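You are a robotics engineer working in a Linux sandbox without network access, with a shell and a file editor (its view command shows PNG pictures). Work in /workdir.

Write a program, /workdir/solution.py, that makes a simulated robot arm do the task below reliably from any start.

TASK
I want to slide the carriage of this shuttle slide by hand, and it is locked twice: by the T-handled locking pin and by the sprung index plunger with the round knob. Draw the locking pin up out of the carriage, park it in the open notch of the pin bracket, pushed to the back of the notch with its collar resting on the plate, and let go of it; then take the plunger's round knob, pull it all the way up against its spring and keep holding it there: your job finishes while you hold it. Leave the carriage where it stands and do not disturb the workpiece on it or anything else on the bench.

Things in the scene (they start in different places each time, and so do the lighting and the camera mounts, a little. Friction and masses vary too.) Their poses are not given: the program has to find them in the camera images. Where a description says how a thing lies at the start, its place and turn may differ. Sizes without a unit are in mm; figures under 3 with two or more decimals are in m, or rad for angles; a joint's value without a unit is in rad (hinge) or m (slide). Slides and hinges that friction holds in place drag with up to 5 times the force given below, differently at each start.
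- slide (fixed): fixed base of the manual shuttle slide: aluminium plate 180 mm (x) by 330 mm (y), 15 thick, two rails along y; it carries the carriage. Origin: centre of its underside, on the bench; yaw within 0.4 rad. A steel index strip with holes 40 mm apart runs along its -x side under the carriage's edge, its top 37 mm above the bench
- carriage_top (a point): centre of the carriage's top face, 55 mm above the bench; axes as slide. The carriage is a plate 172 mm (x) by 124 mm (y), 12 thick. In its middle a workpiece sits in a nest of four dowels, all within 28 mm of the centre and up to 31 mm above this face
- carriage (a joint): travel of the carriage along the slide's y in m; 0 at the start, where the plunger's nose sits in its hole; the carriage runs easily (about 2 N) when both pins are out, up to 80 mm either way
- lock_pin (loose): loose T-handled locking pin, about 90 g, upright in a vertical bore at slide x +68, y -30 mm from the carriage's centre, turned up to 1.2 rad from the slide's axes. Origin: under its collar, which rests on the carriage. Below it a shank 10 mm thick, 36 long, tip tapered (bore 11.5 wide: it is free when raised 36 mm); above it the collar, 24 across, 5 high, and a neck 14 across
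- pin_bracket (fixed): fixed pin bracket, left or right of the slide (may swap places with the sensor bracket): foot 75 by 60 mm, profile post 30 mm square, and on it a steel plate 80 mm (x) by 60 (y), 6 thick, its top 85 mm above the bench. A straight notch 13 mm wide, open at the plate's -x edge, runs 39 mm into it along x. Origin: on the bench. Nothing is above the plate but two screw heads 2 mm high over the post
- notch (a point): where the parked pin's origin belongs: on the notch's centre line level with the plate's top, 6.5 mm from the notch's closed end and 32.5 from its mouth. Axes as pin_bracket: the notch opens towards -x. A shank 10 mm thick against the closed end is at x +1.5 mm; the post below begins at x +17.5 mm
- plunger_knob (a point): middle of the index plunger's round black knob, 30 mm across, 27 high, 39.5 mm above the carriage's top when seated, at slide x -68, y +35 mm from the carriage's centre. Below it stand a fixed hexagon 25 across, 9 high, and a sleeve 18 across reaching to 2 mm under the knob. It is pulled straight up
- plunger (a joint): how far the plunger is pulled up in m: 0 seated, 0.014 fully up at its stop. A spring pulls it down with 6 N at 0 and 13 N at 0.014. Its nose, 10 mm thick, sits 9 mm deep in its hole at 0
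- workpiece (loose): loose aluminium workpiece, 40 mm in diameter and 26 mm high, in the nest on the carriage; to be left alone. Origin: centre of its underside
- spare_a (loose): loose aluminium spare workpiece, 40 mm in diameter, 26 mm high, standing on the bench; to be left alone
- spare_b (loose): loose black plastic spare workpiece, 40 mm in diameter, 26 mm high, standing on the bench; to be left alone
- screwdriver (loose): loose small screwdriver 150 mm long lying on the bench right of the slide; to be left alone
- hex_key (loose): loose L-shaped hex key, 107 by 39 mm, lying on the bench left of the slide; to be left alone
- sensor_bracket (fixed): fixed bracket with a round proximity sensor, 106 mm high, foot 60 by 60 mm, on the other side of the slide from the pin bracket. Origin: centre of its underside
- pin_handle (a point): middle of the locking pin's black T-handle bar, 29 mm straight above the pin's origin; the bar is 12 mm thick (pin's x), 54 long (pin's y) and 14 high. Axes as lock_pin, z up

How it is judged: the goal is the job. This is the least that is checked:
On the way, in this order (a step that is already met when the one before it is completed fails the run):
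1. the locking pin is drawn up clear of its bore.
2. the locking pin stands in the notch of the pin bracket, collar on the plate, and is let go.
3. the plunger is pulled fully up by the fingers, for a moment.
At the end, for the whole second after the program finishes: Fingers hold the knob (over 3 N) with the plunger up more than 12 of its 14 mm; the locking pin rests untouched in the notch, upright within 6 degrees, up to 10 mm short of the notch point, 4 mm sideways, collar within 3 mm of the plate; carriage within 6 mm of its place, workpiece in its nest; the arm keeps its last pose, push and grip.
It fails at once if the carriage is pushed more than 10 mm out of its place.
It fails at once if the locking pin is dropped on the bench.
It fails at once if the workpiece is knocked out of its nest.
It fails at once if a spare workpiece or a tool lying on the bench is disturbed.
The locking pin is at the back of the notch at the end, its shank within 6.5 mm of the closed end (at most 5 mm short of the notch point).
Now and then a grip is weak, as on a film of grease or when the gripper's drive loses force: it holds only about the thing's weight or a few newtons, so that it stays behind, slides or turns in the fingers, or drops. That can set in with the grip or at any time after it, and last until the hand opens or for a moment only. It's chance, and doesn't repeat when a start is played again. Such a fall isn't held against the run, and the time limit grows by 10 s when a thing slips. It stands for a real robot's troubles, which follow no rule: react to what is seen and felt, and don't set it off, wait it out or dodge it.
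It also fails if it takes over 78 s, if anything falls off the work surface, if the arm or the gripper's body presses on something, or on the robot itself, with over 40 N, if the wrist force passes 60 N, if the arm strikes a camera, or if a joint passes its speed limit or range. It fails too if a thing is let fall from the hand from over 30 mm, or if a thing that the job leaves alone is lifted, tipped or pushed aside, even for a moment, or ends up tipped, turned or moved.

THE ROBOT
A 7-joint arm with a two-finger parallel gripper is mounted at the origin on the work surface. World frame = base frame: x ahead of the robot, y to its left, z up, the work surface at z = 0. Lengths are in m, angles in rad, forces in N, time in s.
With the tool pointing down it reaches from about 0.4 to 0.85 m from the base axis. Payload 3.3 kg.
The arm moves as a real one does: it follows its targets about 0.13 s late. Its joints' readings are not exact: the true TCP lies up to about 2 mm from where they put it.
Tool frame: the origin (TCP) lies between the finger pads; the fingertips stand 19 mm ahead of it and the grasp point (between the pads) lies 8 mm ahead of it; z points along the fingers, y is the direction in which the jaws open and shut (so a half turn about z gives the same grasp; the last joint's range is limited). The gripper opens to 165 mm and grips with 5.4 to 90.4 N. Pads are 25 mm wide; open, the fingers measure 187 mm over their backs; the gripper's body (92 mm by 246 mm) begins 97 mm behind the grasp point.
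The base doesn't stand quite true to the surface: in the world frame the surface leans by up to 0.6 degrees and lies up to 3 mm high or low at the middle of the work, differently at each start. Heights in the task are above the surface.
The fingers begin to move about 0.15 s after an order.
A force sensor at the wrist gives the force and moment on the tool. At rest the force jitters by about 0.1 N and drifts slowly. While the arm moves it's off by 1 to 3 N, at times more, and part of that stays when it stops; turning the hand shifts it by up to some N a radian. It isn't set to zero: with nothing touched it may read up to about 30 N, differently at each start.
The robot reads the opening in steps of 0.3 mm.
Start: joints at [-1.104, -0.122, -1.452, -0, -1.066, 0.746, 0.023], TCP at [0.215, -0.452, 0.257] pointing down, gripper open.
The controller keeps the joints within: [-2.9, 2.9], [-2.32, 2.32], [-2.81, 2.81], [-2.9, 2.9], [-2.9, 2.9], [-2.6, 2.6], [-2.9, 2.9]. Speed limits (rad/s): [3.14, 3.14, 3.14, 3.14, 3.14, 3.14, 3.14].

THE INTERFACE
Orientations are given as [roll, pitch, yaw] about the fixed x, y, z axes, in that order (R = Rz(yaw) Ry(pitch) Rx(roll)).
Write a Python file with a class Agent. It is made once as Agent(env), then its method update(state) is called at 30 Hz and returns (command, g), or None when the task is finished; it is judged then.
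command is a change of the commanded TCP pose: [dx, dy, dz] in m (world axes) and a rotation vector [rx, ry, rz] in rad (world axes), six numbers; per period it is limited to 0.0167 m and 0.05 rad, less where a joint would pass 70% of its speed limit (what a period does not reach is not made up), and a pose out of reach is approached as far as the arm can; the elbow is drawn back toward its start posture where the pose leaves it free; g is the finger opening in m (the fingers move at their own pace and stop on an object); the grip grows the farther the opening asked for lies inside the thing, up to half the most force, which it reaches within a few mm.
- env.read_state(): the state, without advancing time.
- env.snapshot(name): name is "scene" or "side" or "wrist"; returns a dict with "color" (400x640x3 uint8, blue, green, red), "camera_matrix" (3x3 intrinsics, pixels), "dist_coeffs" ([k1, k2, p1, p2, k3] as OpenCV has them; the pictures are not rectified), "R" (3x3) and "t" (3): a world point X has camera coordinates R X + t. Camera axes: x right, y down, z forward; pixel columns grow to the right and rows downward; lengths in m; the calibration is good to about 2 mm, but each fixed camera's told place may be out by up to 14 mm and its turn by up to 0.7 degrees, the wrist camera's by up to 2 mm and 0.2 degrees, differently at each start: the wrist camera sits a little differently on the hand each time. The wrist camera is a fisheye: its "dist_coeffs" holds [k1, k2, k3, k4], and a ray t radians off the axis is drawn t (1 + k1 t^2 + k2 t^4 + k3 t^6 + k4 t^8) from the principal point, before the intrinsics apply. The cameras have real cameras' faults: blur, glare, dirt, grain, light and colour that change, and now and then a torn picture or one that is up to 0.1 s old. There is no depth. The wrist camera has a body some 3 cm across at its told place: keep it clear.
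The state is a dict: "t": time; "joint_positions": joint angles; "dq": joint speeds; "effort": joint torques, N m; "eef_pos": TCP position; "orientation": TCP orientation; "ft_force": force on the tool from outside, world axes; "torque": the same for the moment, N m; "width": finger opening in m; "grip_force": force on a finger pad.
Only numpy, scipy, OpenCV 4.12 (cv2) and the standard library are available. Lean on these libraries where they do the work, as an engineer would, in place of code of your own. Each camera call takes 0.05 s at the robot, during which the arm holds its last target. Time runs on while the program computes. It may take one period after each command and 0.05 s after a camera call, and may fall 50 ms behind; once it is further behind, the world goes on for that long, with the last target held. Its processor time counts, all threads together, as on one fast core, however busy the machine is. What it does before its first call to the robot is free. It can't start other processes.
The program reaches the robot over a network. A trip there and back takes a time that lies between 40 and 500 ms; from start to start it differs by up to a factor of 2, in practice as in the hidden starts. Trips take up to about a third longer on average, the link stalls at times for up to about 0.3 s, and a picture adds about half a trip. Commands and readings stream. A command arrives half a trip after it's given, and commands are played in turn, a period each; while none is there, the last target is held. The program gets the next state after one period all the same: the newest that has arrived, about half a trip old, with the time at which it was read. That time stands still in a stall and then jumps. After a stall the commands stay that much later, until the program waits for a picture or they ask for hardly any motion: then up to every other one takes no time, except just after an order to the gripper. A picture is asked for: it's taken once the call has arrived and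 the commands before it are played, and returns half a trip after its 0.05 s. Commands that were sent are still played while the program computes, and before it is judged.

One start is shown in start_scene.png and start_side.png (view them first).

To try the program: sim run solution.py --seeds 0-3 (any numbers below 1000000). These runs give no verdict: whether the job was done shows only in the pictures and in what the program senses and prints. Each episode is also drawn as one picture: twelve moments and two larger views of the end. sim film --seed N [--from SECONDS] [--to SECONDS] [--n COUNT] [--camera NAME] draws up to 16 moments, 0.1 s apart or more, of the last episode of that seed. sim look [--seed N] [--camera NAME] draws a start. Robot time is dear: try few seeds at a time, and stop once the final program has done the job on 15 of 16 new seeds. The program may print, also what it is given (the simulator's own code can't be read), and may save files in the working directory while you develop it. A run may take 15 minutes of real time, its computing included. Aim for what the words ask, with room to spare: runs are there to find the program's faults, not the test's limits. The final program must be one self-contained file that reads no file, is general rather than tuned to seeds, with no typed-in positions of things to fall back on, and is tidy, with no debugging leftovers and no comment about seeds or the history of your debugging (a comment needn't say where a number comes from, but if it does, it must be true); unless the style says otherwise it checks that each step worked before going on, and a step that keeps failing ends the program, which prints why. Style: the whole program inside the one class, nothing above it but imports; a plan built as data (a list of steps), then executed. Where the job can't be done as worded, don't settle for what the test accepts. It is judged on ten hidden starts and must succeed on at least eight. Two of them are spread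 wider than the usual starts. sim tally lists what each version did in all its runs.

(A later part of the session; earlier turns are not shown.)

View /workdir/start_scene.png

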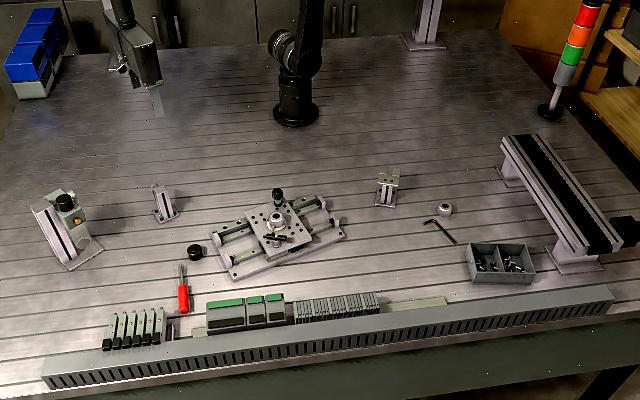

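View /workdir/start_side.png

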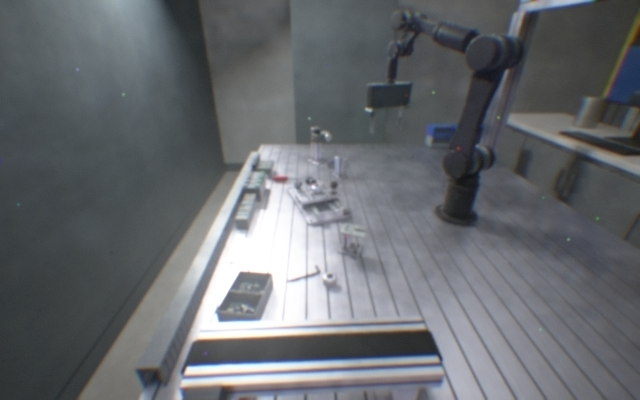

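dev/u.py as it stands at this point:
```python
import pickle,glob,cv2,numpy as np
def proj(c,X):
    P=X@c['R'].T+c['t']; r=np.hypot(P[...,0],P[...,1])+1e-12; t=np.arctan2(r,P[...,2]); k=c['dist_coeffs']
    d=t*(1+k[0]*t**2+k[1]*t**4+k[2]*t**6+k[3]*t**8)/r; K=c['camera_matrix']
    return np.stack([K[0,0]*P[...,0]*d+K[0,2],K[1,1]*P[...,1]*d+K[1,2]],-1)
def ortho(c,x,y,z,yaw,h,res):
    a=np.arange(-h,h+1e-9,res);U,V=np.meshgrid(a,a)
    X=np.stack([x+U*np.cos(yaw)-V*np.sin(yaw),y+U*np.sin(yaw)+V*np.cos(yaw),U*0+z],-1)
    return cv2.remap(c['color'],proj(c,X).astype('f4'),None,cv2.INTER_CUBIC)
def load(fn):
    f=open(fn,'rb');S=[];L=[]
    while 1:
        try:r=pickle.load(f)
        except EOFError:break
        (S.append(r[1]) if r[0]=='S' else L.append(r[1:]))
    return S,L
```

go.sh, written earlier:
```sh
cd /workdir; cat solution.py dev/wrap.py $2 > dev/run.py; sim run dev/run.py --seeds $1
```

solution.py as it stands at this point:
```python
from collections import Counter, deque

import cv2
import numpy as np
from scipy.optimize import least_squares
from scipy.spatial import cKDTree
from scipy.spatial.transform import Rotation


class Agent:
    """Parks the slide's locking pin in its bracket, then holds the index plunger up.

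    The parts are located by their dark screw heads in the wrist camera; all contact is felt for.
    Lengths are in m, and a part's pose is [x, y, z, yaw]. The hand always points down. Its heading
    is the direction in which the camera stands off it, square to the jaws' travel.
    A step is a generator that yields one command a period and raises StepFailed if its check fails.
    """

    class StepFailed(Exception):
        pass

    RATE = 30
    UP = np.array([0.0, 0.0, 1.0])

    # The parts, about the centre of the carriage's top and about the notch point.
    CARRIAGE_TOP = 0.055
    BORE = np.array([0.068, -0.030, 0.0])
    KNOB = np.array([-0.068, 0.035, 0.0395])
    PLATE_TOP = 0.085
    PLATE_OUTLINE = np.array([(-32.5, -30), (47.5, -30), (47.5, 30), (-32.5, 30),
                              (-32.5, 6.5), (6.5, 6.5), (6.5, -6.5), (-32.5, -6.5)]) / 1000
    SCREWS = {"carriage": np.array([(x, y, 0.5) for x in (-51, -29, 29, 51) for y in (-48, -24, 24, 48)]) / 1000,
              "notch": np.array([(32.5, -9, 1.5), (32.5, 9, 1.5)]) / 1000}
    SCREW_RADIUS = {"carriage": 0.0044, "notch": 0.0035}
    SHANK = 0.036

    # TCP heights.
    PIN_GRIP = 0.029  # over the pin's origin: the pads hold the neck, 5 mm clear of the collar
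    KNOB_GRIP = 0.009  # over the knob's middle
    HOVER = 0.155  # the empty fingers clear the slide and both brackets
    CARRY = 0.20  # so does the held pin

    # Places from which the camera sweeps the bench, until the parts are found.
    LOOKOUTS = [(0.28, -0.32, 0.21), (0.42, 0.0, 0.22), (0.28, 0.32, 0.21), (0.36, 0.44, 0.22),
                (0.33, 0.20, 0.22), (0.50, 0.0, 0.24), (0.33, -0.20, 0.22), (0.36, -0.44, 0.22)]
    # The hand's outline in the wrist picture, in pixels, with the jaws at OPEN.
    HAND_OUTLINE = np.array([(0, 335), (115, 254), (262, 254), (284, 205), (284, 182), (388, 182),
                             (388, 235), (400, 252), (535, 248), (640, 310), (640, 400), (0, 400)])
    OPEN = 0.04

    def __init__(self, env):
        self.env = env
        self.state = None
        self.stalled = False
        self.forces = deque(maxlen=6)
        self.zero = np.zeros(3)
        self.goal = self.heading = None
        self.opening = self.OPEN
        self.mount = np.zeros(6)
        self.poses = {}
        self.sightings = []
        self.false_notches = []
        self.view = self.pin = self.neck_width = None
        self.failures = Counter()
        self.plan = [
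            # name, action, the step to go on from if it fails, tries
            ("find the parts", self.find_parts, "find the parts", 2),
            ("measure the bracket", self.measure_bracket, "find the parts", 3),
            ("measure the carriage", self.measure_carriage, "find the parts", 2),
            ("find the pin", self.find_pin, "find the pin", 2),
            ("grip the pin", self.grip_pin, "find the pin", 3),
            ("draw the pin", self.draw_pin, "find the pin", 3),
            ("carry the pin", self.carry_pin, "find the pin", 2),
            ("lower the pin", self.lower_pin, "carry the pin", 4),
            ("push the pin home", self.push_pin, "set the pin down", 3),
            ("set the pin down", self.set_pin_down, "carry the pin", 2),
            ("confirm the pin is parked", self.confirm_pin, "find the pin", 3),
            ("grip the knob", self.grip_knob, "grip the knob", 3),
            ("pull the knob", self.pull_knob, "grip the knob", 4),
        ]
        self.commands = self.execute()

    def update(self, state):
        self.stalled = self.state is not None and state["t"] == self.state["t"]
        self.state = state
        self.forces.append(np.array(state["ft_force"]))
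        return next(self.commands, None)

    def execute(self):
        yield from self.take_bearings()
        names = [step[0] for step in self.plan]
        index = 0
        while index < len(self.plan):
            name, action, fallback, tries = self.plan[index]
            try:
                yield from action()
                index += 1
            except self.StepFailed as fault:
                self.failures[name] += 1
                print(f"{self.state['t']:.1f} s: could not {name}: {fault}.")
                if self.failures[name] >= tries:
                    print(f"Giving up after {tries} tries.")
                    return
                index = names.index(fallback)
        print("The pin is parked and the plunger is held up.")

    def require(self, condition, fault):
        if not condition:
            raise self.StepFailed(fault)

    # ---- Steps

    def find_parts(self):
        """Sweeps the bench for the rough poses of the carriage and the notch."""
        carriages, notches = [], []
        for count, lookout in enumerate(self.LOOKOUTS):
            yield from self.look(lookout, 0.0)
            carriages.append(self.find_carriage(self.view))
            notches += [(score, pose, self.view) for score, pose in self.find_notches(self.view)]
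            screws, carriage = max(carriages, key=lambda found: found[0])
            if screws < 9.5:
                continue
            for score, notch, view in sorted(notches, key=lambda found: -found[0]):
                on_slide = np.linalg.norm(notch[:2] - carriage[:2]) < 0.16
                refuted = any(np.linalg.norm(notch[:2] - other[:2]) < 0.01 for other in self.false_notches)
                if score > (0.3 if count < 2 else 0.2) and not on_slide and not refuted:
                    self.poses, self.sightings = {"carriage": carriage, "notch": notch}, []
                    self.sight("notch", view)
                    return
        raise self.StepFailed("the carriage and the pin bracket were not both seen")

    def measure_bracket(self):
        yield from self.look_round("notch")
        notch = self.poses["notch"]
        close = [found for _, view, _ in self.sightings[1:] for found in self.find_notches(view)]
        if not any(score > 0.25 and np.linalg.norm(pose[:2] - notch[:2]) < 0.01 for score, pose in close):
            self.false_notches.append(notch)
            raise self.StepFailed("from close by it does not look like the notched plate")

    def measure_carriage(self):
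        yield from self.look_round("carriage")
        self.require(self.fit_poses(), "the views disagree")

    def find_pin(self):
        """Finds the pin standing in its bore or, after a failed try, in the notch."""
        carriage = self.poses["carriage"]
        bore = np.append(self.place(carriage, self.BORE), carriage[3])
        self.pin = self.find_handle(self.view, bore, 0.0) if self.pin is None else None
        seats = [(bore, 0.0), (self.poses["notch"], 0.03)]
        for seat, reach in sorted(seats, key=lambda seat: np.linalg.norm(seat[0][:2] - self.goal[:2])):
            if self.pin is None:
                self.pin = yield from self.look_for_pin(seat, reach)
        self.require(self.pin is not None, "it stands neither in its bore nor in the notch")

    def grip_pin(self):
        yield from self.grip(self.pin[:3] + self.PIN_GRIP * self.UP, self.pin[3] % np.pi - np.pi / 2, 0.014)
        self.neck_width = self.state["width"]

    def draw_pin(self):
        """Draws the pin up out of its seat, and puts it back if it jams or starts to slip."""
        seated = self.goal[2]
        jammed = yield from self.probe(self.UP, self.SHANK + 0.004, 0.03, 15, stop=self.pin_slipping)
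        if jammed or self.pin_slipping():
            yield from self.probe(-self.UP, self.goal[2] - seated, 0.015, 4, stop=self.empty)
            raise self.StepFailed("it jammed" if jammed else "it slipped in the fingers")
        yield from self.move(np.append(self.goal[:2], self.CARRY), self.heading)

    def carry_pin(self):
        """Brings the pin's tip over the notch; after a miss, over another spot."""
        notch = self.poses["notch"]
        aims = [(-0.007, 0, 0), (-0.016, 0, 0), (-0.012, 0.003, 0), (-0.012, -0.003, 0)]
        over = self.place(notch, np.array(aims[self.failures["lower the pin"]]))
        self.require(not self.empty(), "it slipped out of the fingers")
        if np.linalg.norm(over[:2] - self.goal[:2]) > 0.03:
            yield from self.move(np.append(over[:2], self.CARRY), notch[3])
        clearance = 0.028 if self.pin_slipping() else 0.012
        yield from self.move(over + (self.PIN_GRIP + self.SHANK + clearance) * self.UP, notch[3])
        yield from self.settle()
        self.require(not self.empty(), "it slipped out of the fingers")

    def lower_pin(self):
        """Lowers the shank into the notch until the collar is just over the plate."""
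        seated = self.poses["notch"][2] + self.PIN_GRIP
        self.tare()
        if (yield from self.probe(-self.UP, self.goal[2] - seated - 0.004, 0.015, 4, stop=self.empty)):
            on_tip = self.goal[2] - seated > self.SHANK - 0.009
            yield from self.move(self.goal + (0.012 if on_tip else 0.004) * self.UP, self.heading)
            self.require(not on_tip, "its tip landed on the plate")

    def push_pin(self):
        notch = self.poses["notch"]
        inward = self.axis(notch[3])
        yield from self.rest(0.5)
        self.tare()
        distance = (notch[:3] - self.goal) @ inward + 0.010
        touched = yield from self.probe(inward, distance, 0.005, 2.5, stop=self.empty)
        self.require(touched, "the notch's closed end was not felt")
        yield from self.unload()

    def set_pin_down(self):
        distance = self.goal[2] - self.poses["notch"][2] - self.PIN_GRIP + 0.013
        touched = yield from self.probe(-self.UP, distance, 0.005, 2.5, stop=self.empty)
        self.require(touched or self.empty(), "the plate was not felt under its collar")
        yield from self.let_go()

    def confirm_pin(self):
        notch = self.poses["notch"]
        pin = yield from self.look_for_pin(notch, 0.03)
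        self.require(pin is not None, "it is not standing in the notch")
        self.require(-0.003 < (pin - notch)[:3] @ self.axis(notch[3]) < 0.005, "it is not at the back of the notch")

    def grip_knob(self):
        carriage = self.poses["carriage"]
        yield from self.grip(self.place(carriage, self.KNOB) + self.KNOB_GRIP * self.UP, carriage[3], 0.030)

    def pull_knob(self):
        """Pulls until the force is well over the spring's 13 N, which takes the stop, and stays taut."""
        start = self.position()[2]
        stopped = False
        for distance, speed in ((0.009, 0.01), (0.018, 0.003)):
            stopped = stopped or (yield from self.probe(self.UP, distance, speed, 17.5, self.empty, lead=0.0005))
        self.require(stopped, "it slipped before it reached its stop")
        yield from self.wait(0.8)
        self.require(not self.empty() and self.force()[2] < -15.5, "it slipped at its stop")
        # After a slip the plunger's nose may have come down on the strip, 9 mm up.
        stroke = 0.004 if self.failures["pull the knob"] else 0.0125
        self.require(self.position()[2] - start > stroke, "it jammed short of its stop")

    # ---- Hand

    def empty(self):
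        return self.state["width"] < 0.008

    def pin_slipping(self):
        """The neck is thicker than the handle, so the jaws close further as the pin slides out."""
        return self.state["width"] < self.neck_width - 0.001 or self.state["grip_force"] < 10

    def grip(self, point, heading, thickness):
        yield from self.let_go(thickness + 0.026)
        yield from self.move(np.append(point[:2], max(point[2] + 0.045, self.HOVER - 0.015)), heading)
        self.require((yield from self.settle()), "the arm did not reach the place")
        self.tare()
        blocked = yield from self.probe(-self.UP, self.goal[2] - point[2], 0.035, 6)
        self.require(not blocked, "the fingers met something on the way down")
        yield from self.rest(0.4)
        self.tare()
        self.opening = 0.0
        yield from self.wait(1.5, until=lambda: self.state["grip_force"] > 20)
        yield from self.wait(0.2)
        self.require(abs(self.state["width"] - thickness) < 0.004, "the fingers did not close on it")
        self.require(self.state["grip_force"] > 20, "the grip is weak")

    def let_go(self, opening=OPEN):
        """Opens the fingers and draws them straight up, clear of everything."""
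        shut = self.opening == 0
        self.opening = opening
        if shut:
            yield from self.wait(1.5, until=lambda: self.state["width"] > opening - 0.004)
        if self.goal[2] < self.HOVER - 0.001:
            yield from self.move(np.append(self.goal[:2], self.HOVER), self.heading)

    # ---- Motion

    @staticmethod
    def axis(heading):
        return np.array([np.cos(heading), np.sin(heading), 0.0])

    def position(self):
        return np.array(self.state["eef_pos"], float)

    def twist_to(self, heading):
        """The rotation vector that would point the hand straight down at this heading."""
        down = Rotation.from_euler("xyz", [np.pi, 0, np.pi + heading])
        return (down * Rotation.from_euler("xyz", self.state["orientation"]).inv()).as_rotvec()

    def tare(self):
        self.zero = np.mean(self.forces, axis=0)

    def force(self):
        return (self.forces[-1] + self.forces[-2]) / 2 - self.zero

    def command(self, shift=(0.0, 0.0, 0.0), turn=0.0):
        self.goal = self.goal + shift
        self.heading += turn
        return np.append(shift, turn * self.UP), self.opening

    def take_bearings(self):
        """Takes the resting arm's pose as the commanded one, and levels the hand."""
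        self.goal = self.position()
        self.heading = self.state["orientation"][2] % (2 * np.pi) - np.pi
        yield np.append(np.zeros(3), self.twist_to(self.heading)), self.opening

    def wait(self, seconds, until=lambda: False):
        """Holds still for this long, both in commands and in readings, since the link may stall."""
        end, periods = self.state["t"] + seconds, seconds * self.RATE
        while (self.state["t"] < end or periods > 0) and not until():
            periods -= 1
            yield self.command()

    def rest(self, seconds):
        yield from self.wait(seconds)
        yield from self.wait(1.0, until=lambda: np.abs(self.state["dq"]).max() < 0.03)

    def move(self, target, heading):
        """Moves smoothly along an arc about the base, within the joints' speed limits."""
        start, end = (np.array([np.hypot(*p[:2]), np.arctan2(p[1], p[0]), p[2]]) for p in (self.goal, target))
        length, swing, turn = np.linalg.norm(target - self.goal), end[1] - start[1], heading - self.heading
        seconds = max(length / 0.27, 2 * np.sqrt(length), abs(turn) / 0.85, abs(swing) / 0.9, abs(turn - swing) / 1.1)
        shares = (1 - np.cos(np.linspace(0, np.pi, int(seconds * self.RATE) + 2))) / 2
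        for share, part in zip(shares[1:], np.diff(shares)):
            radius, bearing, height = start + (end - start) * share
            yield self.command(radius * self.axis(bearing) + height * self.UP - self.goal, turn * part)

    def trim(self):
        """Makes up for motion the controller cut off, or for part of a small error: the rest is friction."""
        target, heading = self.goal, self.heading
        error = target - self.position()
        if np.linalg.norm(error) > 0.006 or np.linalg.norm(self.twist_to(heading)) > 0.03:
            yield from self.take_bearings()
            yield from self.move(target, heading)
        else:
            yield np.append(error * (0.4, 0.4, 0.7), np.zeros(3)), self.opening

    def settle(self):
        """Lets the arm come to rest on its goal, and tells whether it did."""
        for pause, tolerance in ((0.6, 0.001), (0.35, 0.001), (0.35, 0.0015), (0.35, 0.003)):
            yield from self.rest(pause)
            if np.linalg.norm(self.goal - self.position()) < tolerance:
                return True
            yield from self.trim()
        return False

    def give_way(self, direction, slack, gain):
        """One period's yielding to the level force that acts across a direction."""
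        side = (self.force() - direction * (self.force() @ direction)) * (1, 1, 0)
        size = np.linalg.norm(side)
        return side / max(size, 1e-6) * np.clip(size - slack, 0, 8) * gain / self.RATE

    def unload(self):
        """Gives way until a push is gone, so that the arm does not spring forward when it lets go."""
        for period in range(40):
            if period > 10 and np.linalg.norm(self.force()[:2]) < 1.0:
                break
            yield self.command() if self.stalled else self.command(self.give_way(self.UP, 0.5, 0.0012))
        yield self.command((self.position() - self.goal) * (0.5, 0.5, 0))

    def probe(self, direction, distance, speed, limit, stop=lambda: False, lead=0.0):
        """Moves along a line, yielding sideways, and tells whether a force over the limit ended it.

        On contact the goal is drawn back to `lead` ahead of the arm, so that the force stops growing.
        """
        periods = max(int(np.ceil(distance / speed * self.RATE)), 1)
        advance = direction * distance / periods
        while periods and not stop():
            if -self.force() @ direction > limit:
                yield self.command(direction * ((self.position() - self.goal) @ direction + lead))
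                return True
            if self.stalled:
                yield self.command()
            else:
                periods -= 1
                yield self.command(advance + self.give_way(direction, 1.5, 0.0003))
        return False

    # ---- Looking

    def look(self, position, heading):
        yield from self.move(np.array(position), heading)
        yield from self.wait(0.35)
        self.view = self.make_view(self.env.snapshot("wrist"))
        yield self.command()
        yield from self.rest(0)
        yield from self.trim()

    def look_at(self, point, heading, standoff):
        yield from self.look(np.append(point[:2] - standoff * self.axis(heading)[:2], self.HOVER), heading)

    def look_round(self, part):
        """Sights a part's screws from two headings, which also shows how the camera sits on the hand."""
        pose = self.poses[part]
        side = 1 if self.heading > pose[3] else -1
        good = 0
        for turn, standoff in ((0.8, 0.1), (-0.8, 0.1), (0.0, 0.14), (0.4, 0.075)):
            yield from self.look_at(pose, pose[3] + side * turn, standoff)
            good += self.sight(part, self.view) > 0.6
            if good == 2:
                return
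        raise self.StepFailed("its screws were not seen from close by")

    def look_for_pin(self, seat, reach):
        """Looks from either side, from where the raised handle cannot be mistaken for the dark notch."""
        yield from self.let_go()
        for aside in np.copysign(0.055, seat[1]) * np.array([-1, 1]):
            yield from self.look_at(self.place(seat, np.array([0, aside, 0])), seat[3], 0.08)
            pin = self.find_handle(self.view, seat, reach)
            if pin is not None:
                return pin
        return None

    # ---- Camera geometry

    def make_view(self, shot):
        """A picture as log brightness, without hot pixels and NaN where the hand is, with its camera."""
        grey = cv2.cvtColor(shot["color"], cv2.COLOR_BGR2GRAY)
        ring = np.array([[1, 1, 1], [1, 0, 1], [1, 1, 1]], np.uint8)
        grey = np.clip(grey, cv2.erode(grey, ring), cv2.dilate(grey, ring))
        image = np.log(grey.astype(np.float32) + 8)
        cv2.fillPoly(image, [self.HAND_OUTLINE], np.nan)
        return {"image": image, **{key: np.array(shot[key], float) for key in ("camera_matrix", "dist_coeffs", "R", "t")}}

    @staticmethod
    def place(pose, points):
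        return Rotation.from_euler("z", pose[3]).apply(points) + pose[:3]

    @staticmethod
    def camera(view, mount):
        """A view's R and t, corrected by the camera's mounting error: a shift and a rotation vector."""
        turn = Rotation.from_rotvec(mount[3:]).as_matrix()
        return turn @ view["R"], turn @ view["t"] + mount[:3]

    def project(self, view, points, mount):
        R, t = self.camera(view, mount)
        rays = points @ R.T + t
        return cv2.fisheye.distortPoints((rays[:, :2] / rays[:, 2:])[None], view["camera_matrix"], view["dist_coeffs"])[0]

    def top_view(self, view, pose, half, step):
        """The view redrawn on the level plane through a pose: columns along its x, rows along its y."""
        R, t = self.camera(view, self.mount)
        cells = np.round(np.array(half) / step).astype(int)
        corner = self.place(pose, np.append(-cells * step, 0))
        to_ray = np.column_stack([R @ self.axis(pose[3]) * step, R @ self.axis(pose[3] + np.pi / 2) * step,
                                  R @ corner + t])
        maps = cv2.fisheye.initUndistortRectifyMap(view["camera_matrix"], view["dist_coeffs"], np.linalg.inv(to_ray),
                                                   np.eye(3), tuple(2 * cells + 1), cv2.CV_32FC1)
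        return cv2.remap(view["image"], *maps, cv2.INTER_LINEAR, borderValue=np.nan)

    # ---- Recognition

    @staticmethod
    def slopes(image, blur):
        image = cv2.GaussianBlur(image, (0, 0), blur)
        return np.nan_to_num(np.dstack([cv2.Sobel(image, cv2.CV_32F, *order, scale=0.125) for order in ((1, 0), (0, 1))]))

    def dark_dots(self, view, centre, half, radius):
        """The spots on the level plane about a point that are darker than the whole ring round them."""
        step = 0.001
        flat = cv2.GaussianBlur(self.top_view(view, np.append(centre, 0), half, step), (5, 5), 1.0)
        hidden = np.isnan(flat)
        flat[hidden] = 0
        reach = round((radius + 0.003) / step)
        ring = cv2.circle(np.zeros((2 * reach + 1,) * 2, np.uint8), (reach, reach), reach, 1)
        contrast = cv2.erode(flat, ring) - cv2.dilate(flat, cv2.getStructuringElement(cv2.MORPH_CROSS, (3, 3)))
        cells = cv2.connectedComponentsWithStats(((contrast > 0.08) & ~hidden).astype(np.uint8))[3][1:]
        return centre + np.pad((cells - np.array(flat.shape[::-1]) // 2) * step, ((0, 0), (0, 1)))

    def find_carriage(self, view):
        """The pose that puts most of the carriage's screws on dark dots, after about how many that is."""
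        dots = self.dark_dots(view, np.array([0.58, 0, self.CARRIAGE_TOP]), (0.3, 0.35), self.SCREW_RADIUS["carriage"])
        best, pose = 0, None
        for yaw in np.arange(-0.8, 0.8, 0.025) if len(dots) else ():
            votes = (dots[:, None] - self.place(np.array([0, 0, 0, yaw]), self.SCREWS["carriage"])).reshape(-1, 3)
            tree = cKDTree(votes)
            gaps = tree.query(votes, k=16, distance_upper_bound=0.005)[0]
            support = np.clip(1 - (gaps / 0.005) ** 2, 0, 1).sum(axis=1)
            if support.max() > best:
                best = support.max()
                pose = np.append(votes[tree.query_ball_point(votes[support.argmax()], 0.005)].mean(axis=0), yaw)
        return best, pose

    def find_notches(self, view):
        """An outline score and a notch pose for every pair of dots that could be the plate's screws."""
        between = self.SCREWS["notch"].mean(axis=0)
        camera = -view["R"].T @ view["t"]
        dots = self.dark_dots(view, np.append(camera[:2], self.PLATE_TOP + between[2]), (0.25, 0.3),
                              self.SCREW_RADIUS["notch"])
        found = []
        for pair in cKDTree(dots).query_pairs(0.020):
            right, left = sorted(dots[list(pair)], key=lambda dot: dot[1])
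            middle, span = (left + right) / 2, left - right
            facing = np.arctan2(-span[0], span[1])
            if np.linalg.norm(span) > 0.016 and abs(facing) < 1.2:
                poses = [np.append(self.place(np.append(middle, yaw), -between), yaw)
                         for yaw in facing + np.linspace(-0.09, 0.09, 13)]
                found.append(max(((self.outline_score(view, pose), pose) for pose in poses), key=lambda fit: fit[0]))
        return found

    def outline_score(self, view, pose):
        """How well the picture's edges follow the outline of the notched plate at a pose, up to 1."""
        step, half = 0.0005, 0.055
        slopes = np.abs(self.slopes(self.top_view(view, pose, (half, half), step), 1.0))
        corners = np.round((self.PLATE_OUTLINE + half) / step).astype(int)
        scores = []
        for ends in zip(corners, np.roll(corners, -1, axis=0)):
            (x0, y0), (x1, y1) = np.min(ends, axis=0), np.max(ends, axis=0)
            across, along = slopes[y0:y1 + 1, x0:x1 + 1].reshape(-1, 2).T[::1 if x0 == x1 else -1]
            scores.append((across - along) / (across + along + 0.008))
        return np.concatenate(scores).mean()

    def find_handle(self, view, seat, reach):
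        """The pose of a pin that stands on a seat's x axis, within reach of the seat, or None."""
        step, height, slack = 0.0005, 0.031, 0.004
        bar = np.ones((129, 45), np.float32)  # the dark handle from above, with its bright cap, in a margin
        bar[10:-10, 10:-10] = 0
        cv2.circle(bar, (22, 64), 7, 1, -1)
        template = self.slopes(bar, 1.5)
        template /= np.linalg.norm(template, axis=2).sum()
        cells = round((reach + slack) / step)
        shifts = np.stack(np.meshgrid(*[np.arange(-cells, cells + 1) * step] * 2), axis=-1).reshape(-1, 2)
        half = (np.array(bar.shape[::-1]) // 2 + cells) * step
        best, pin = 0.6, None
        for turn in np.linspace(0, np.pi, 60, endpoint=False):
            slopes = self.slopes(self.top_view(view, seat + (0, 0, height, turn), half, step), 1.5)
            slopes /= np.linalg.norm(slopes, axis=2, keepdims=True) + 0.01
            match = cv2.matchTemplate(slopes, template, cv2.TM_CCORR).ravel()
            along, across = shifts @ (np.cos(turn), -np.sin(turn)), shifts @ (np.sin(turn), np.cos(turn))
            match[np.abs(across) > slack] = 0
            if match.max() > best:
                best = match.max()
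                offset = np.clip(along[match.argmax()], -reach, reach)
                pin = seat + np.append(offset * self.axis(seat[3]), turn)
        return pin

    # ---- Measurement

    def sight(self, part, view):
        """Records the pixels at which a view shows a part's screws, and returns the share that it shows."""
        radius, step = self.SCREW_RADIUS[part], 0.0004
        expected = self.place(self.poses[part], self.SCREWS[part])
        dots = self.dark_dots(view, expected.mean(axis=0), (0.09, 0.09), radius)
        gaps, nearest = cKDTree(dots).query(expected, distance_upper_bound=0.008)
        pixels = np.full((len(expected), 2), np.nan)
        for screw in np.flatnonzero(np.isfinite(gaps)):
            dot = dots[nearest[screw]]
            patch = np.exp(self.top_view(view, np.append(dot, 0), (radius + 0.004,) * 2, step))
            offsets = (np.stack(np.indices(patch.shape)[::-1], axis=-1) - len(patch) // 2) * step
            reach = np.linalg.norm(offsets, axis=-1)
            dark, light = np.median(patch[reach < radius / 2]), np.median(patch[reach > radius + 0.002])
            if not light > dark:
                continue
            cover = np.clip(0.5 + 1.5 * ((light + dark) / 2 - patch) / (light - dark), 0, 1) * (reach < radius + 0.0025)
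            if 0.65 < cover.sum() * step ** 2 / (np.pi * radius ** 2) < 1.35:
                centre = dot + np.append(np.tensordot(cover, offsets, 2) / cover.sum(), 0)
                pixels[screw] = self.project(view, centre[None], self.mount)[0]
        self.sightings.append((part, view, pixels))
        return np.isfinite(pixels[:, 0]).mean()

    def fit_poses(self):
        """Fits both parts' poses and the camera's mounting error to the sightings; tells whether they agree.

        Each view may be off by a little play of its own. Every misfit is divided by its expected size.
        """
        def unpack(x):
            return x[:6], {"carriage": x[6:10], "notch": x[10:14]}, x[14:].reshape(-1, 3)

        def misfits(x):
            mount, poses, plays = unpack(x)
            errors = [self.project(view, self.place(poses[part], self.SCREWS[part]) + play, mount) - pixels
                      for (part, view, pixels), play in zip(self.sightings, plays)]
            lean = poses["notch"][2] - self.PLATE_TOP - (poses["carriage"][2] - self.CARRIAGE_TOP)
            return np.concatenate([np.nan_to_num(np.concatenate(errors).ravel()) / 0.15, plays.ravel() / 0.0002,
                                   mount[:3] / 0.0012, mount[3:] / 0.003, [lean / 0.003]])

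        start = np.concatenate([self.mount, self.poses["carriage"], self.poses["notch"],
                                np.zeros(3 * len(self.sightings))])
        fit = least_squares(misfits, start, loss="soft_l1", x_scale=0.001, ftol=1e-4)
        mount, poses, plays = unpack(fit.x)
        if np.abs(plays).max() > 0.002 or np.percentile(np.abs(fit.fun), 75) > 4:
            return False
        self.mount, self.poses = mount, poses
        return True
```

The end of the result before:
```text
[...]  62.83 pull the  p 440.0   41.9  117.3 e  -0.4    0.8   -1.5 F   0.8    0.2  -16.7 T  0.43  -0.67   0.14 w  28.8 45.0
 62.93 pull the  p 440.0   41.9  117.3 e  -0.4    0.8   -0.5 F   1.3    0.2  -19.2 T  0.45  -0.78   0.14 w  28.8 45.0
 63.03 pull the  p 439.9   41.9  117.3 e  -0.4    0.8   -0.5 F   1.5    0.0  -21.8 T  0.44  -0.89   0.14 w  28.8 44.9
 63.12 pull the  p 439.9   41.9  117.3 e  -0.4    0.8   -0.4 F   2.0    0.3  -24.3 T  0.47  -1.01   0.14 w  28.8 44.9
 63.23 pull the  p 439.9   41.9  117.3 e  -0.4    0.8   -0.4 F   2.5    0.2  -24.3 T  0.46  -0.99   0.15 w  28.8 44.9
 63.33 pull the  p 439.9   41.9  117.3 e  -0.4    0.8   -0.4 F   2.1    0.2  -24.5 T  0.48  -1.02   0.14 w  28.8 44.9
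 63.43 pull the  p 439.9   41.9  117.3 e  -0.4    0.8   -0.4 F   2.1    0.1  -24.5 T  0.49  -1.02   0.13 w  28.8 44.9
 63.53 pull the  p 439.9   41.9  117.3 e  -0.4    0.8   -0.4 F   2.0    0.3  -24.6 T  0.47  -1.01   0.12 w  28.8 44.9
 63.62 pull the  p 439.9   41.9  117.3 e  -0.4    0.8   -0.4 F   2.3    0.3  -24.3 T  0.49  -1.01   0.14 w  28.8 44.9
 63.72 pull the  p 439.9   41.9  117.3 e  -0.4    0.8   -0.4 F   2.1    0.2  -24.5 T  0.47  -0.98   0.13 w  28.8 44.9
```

```bash
cd /workdir; cat > dev/ed2.py <<'E'
s=open('solution.py').read()
def rep(a,b):
    global s
    assert s.count(a)==1,(s.count(a),a)
    s=s.replace(a,b)
rep('''        while periods and not stop():
''','''        while periods > -self.LAG * self.RATE and not stop():
''')
rep('''                periods -= 1
                yield self.command(advance + self.give_way(direction, 1.5, 0.0003))''','''                yield self.command(advance * (periods > 0) + self.give_way(direction, 1.5, 0.0003))
                periods -= 1''')
rep('''    RATE = 30
''','''    RATE = 30
    LAG = 0.35  # s from a command to the reading that shows its effect
''')
rep('''        yield from self.rest(0.4)
''','''        yield from self.rest(0.1)
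''')
rep('''        yield from self.wait(0.35)
        self.view''','''        yield from self.wait(self.LAG)
        self.view''')
rep('''        self.tare()
        if (yield from self.probe(-self.UP, self.goal[2] - seated - 0.004, 0.015, 4, stop=self.empty)):
            on_tip = self.goal[2] - seated > self.SHANK - 0.009
            yield from self.move(self.goal + (0.012 if on_tip else 0.004) * self.UP, self.heading)
            self.require(not on_tip, "its tip landed on the plate")
''','''        self.tare()
        last_touch = np.inf
        while (yield from self.probe(-self.UP, self.goal[2] - seated - 0.004, 0.015, 4, stop=self.empty)):
            # The tapered tip may only have grazed the notch's edge; it is blocked if it gets no further.
            if last_touch - self.goal[2] < 0.001:
                on_tip = self.goal[2] - seated > self.SHANK - 0.009
                yield from self.move(self.goal + (0.012 if on_tip else 0.004) * self.UP, self.heading)
                yield from self.rest(self.LAG)
                self.require(not on_tip, "its tip landed on the plate")
                return
            last_touch = self.goal[2]
            yield from self.rest(self.LAG)
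''')
rep('''        yield from self.rest(0.5)
''','''        yield from self.rest(0.2)
''')
rep("@ inward + 0.010","@ inward + 0.009")
rep("self.PIN_GRIP + 0.013","self.PIN_GRIP + 0.015")
rep('''        if np.linalg.norm(over[:2] - self.goal[:2]) > 0.03:
            yield from self.move(np.append(over[:2], self.CARRY), notch[3])
        clearance = 0.028 if self.pin_slipping() else 0.012
        yield from self.move(over + (self.PIN_GRIP + self.SHANK + clearance) * self.UP, notch[3])
''','''        yield from self.move(np.append(self.goal[:2], self.CARRY), self.heading)
        yield from self.move(np.append(over[:2], self.CARRY), notch[3])
        clearance = 0.028 if self.pin_slipping() else 0.012
        yield from self.move(over + (self.PIN_GRIP + self.SHANK + clearance) * self.UP, notch[3])
''')
rep('''"it slipped in the fingers")
        yield from self.move(np.append(self.goal[:2], self.CARRY), self.heading)
''','''"it slipped in the fingers")
''')
rep('''        start = self.position()[2]
        stopped = False
''','''        def slipping():
            return self.empty() or (self.position()[2] - start > 0.005 and self.force()[2] > -5.5)

        start = self.position()[2]
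        stopped = False
''')
rep("17.5, self.empty, lead","17.5, slipping, lead")
open('solution.py','w').write(s)
E
python3 dev/ed2.py
cat > dev/injB.py <<'E'
    def inject(s,r):
        if s.tag in('push the pin home','set the pin down') and not s.failures['confirm the pin is parked'] and r[1]==0 and (s.tag!='push the pin home' or s.state['t']-s.t0>.1): return r[0],0.018
        return r
E
cat > dev/injC.py <<'E'
    def inject(s,r):
        if s.tag=='grip the pin' and 'x' not in s.done:
            s.done.add('x'); n=s.poses['notch']; n[:3]+=0.004*s.axis(n[3]+np.pi/2)
        if s.tag=='confirm the pin is parked' and 'y' not in s.done:
            s.done.add('y'); n=s.poses['notch']; n[:3]-=0.004*s.axis(n[3]+np.pi/2)
        if s.tag=='pull the knob' and not s.failures['pull the knob'] and s.state['t']-s.t0>2.5: return r[0],0.0305
        return r
E
bash dev/go.sh 23 dev/injB.py;  bash dev/go.sh 24 dev/injC.py
```

```text
seed 23: ran (63.73 s, 2.02 s of it while the program computed)
  peaks (forces smoothed over 0.04 s; joint_speed as a share of its limit): {'wrist_N': 28.32, 'joint_speed': 0.49}
  printed:
    data/f_223564185.pkl
    11.3667 {'carriage': array([ 0.5894, -0.0254,  0.0612, -0.3163]), 'notch': array([ 0.4505, -0.345 ,  0.0915, -0.1189])} [-0.0002  0.0004  0.0001  0.0006  0.0011  0.0002]
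    27.4 s: could not push the pin home: the notch's closed end was not felt.
    32.5667 pin along -7.5
    32.6 s: could not confirm the pin is parked: it is not at the back of the notch.
    33.9833 pin along -7.5
    52.6583 pin along 0.0
    62.2 rise [ 0.     -0.0002  0.0143] [ -0.588    2.8324 -24.2101] 0.02877
    The pin is parked and the plunger is held up.
seed 23 drawn, picture: /workdir/pics/film_27_23.png
1 run
seed 24: ran (49.61 s, 1.11 s of it while the program computed)
  peaks (forces smoothed over 0.04 s; joint_speed as a share of its limit): {'wrist_N': 28.21, 'joint_speed': 0.49}
  printed:
    data/f_223644806.pkl
    10.8833 {'carriage': array([ 0.5753, -0.0799,  0.0567,  0.0003]), 'notch': array([ 0.4314, -0.3963,  0.0834,  0.0962])} [-0.0012 -0.0014 -0.0002  0.0026 -0.0043  0.0001]
    31.5833 pin along 1.5
    39.6 s: could not pull the knob: it slipped before it reached its stop.
    48.1583 rise [-0.     -0.      0.0143] [  0.665   -2.1425 -23.314 ] 0.02877
    The pin is parked and the plunger is held up.
seed 24 drawn, picture: /workdir/pics/film_28_24.png
1 run
```

```bash
cd /workdir; python3 - <<'E'
s=open('solution.py').read()
a='''        self.pin = self.find_handle(self.view, bore, 0.0) if self.pin is None else None
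'''
b='''        # Until the pin has been handled, the last picture of the carriage will do.
        self.pin = self.find_handle(self.view, bore, 0.0) if self.pin is None else None
'''
assert a in s; open('solution.py','w').write(s.replace(a,b))
E
python3 - <<'E'
import sys;sys.path[:0]=['dev','.']
from u import *
from solution import *
S,L=load('data/f_223644806.pkl');a=Agent(None)
for val in(0,255):
    c=dict(S[2]);c['color']=np.full_like(c['color'],val);v=a.make_view(c)
    a.poses={'carriage':np.array([.57,0,.055,0]),'notch':np.array([.43,-.39,.085,0])}
    print(a.find_carriage(v),a.find_notches(v),a.sight('notch',v),a.find_handle(v,a.poses['carriage'],0.))
for f in sorted(glob.glob('data/r_*')):
    try:S,L=load(f)
    except Exception as e: print(f,'unreadable');continue
    g=[(s['grip_force'],s['width']) for s,_,_,t,_,o in L if t[:4] in('draw','carr','lowe','pull')]
    print(f,np.min(g,0).round(4))
E
sim run solution.py --seeds 100-107
```

```text
(0, None) [] 0.0 None
(0, None) [] 0.0 None
data/r_22252845.pkl [4.50726e+01 1.29000e-02]
data/r_22252863.pkl [4.48795e+01 1.26000e-02]
data/r_22275664.pkl unreadable
data/r_22275701.pkl [4.48795e+01 1.26000e-02]
data/r_22275703.pkl [4.51632e+01 1.29000e-02]
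data/r_222900101.pkl [4.4763e+01 1.2900e-02]
data/r_222900469.pkl [4.47461e+01 1.26000e-02]
data/r_222900500.pkl [4.47802e+01 1.26000e-02]
data/r_222900844.pkl [4.48216e+01 1.26000e-02]
data/r_222962798.pkl [4.47743e+01 1.26000e-02]
data/r_222963134.pkl [4.482e+01 1.260e-02]
data/r_222968312.pkl [4.48001e+01 1.29000e-02]
data/r_222969285.pkl [4.47667e+01 1.26000e-02]
seed 100: ran (44.63 s, 1.07 s of it while the program computed)
  peaks (forces smoothed over 0.04 s; joint_speed as a share of its limit): {'wrist_N': 28.02, 'joint_speed': 0.49}
  printed:
    The pin is parked and the plunger is held up.
seed 101: ran (47.59 s, 1.07 s of it while the program computed)
  peaks (forces smoothed over 0.04 s; joint_speed as a share of its limit): {'wrist_N': 32.28, 'joint_speed': 0.55}
  printed:
    The pin is parked and the plunger is held up.
seed 102: ran (47.01 s, 0.88 s of it while the program computed)
  peaks (forces smoothed over 0.04 s; joint_speed as a share of its limit): {'wrist_N': 30.33, 'joint_speed': 0.55}
  printed:
    The pin is parked and the plunger is held up.
seed 103: ran (45.5 s, 1.14 s of it while the program computed)
  peaks (forces smoothed over 0.04 s; joint_speed as a share of its limit): {'wrist_N': 30.92, 'joint_speed': 0.51}
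  printed:
    The pin is parked and the plunger is held up.
seed 104: ran (50.87 s, 1.25 s of it while the program computed)
  peaks (forces smoothed over 0.04 s; joint_speed as a share of its limit): {'wrist_N': 30.12, 'joint_speed': 0.49}
  printed:
    15.9 s: could not grip the pin: the grip is weak.
    The pin is parked and the plunger is held up.
seed 105: ran (52.48 s, 1.33 s of it while the program computed)
  peaks (forces smoothed over 0.04 s; joint_speed as a share of its limit): {'wrist_N': 28.63, 'joint_speed': 0.55}
  printed:
    17.6 s: could not grip the pin: the grip is weak.
    The pin is parked and the plunger is held up.
seed 106: ran (41.37 s, 1.18 s of it while the program computed)
  peaks (forces smoothed over 0.04 s; joint_speed as a share of its limit): {'wrist_N': 30.25, 'joint_speed': 0.5}
  printed:
    The pin is parked and the plunger is held up.
seed 107: ran (45.53 s, 1.29 s of it while the program computed)
  peaks (forces smoothed over 0.04 s; joint_speed as a share of its limit): {'wrist_N': 30.05, 'joint_speed': 0.5}
  printed:
    The pin is parked and the plunger is held up.
seed 100 drawn, picture: /workdir/pics/film_36_100.png
seed 101 drawn, picture: /workdir/pics/film_36_101.png
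seed 102 drawn, picture: /workdir/pics/film_36_102.png
seed 103 drawn, picture: /workdir/pics/film_36_103.png
seed 104 drawn, picture: /workdir/pics/film_36_104.png
seed 105 drawn, picture: /workdir/pics/film_36_105.png
seed 106 drawn, picture: /workdir/pics/film_36_106.png
seed 107 drawn, picture: /workdir/pics/film_36_107.png
8 run
```

```bash
cd /workdir; sim run solution.py --seeds 108-115 | grep -v drawn; python3 - <<'E'
import cv2,glob,numpy as np
T=[]
for s in range(100,116):
    im=cv2.imread(sorted(glob.glob(f'pics/film_*_{s}.png'))[-1])
    a=im[60:190,20:290];b=im[510:640,920:1190]
    w=cv2.resize(im[720:990,0:600],(540,243))
    t=np.vstack([np.hstack([a,b]),w]);cv2.putText(t,str(s),(5,150),0,.7,(0,255,255),2);T.append(t)
cv2.imwrite('m.png',np.vstack([np.hstack(T[i:i+4]) for i in range(0,16,4)]))
E
```

View /workdir/m.png

```text
seed 108: ran (45.81 s, 1.06 s of it while the program computed)
  peaks (forces smoothed over 0.04 s; joint_speed as a share of its limit): {'wrist_N': 28.2, 'joint_speed': 0.49}
  printed:
    The pin is parked and the plunger is held up.
seed 109: ran (48.74 s, 1.13 s of it while the program computed)
  peaks (forces smoothed over 0.04 s; joint_speed as a share of its limit): {'wrist_N': 26.09, 'joint_speed': 0.49}
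  printed:
    The pin is parked and the plunger is held up.
seed 110: ran (47.12 s, 0.97 s of it while the program computed)
  peaks (forces smoothed over 0.04 s; joint_speed as a share of its limit): {'wrist_N': 29.17, 'joint_speed': 0.48}
  printed:
    The pin is parked and the plunger is held up.
seed 111: ran (47.89 s, 1.26 s of it while the program computed)
  peaks (forces smoothed over 0.04 s; joint_speed as a share of its limit): {'wrist_N': 31.6, 'joint_speed': 0.54}
  printed:
    The pin is parked and the plunger is held up.
seed 112: ran (41.85 s, 1.04 s of it while the program computed)
  peaks (forces smoothed over 0.04 s; joint_speed as a share of its limit): {'wrist_N': 26.36, 'joint_speed': 0.48}
  printed:
    The pin is parked and the plunger is held up.
seed 113: ran (42.32 s, 1.05 s of it while the program computed)
  peaks (forces smoothed over 0.04 s; joint_speed as a share of its limit): {'wrist_N': 30.86, 'joint_speed': 0.52}
  printed:
    The pin is parked and the plunger is held up.
seed 114: ran (43.78 s, 1.09 s of it while the program computed)
  peaks (forces smoothed over 0.04 s; joint_speed as a share of its limit): {'wrist_N': 32.32, 'joint_speed': 0.55}
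  printed:
    The pin is parked and the plunger is held up.
seed 115: ran (47.06 s, 1.23 s of it while the program computed)
  peaks (forces smoothed over 0.04 s; joint_speed as a share of its limit): {'wrist_N': 30.87, 'joint_speed': 0.5}
  printed:
    The pin is parked and the plunger is held up.
8 run
```

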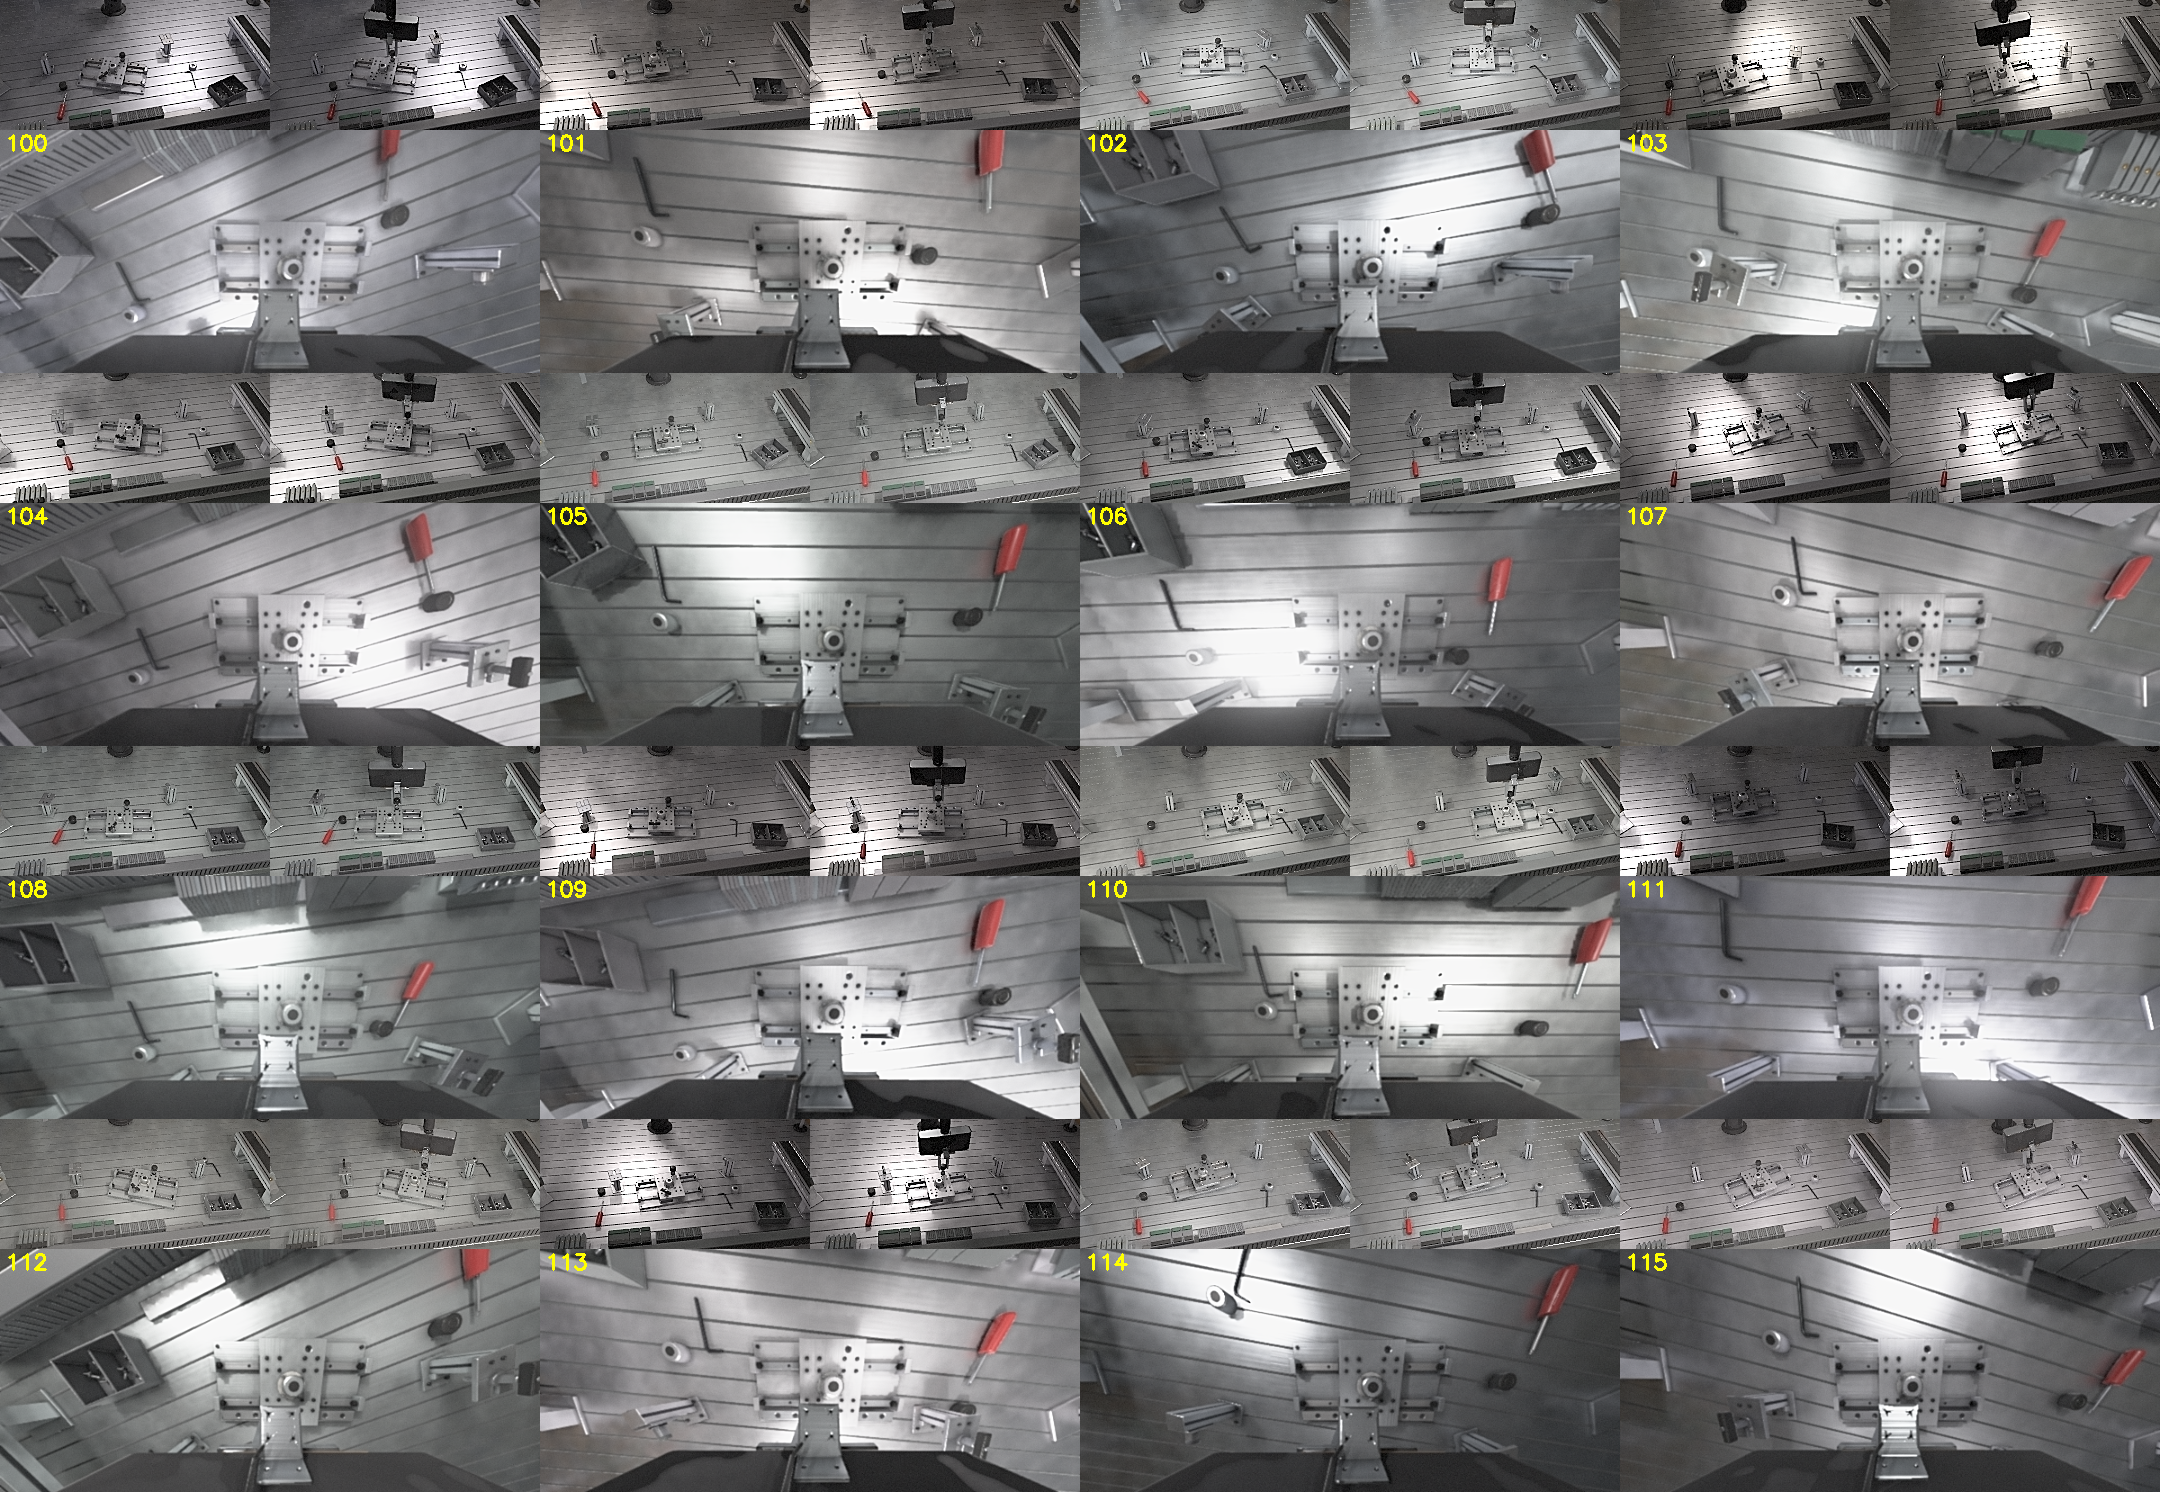

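```bash
cd /workdir; grep -nEi "seed|debug|note\(|pickle|open\(" solution.py; grep -n "print(" solution.py; grep -nE "^[a-zA-Z]" solution.py; wc -l solution.py; sim tally
```

```text
101:                print(f"{self.state['t']:.1f} s: could not {name}: {fault}.")
103:                    print(f"Giving up after {tries} tries.")
106:        print("The pin is parked and the plunger is held up.")
1:from collections import Counter, deque
3:import cv2
4:import numpy as np
5:from scipy.optimize import least_squares
6:from scipy.spatial import cKDTree
7:from scipy.spatial.transform import Rotation
10:class Agent:
581 solution.py
version 1, dev/p0.py: 1 runs, on seeds 1; peak wrist force 0 N, highest fall 0 mm, largest shift of a thing to be left alone 0 mm
version 2, dev/p1.py: 4 runs, on seeds 1-4; peak wrist force 3 N, highest fall 0 mm, largest shift of a thing to be left alone 0 mm
version 3, dev/run.py: 4 runs, on seeds 5-8; peak wrist force 5 N, highest fall 0 mm, largest shift of a thing to be left alone 0 mm
version 4, dev/run.py: 2 runs, on seeds 5-6; peak wrist force 31 N, highest fall 0 mm, largest shift of a thing to be left alone 0 mm
version 5, dev/run.py: 4 runs, on seeds 10-13; peak wrist force 38 N, highest fall 0 mm, largest shift of a thing to be left alone 0 mm
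version 6, dev/run.py: 8 runs, on seeds 14-21; peak wrist force 41 N, highest fall 0 mm, largest shift of a thing to be left alone 0 mm
version 7, dev/run.py: 1 runs, on seeds 22; peak wrist force 30 N, highest fall 2 mm, largest shift of a thing to be left alone 0 mm
version 8, dev/run.py: 1 runs, on seeds 23; peak wrist force 8 N, highest fall 7 mm, largest shift of a thing to be left alone 0 mm
version 9, dev/run.py: 1 runs, on seeds 24; peak wrist force 29 N, highest fall 0 mm, largest shift of a thing to be left alone 0 mm
version 10, dev/run.py: 1 runs, on seeds 23; peak wrist force 28 N, highest fall 1 mm, largest shift of a thing to be left alone 0 mm
version 11, dev/run.py: 1 runs, on seeds 24; peak wrist force 28 N, highest fall 0 mm, largest shift of a thing to be left alone 0 mm
version 12, solution.py as it stands: 16 runs, on seeds 100-115; peak wrist force 32 N, highest fall 0 mm, largest shift of a thing to be left alone 0 mm
```

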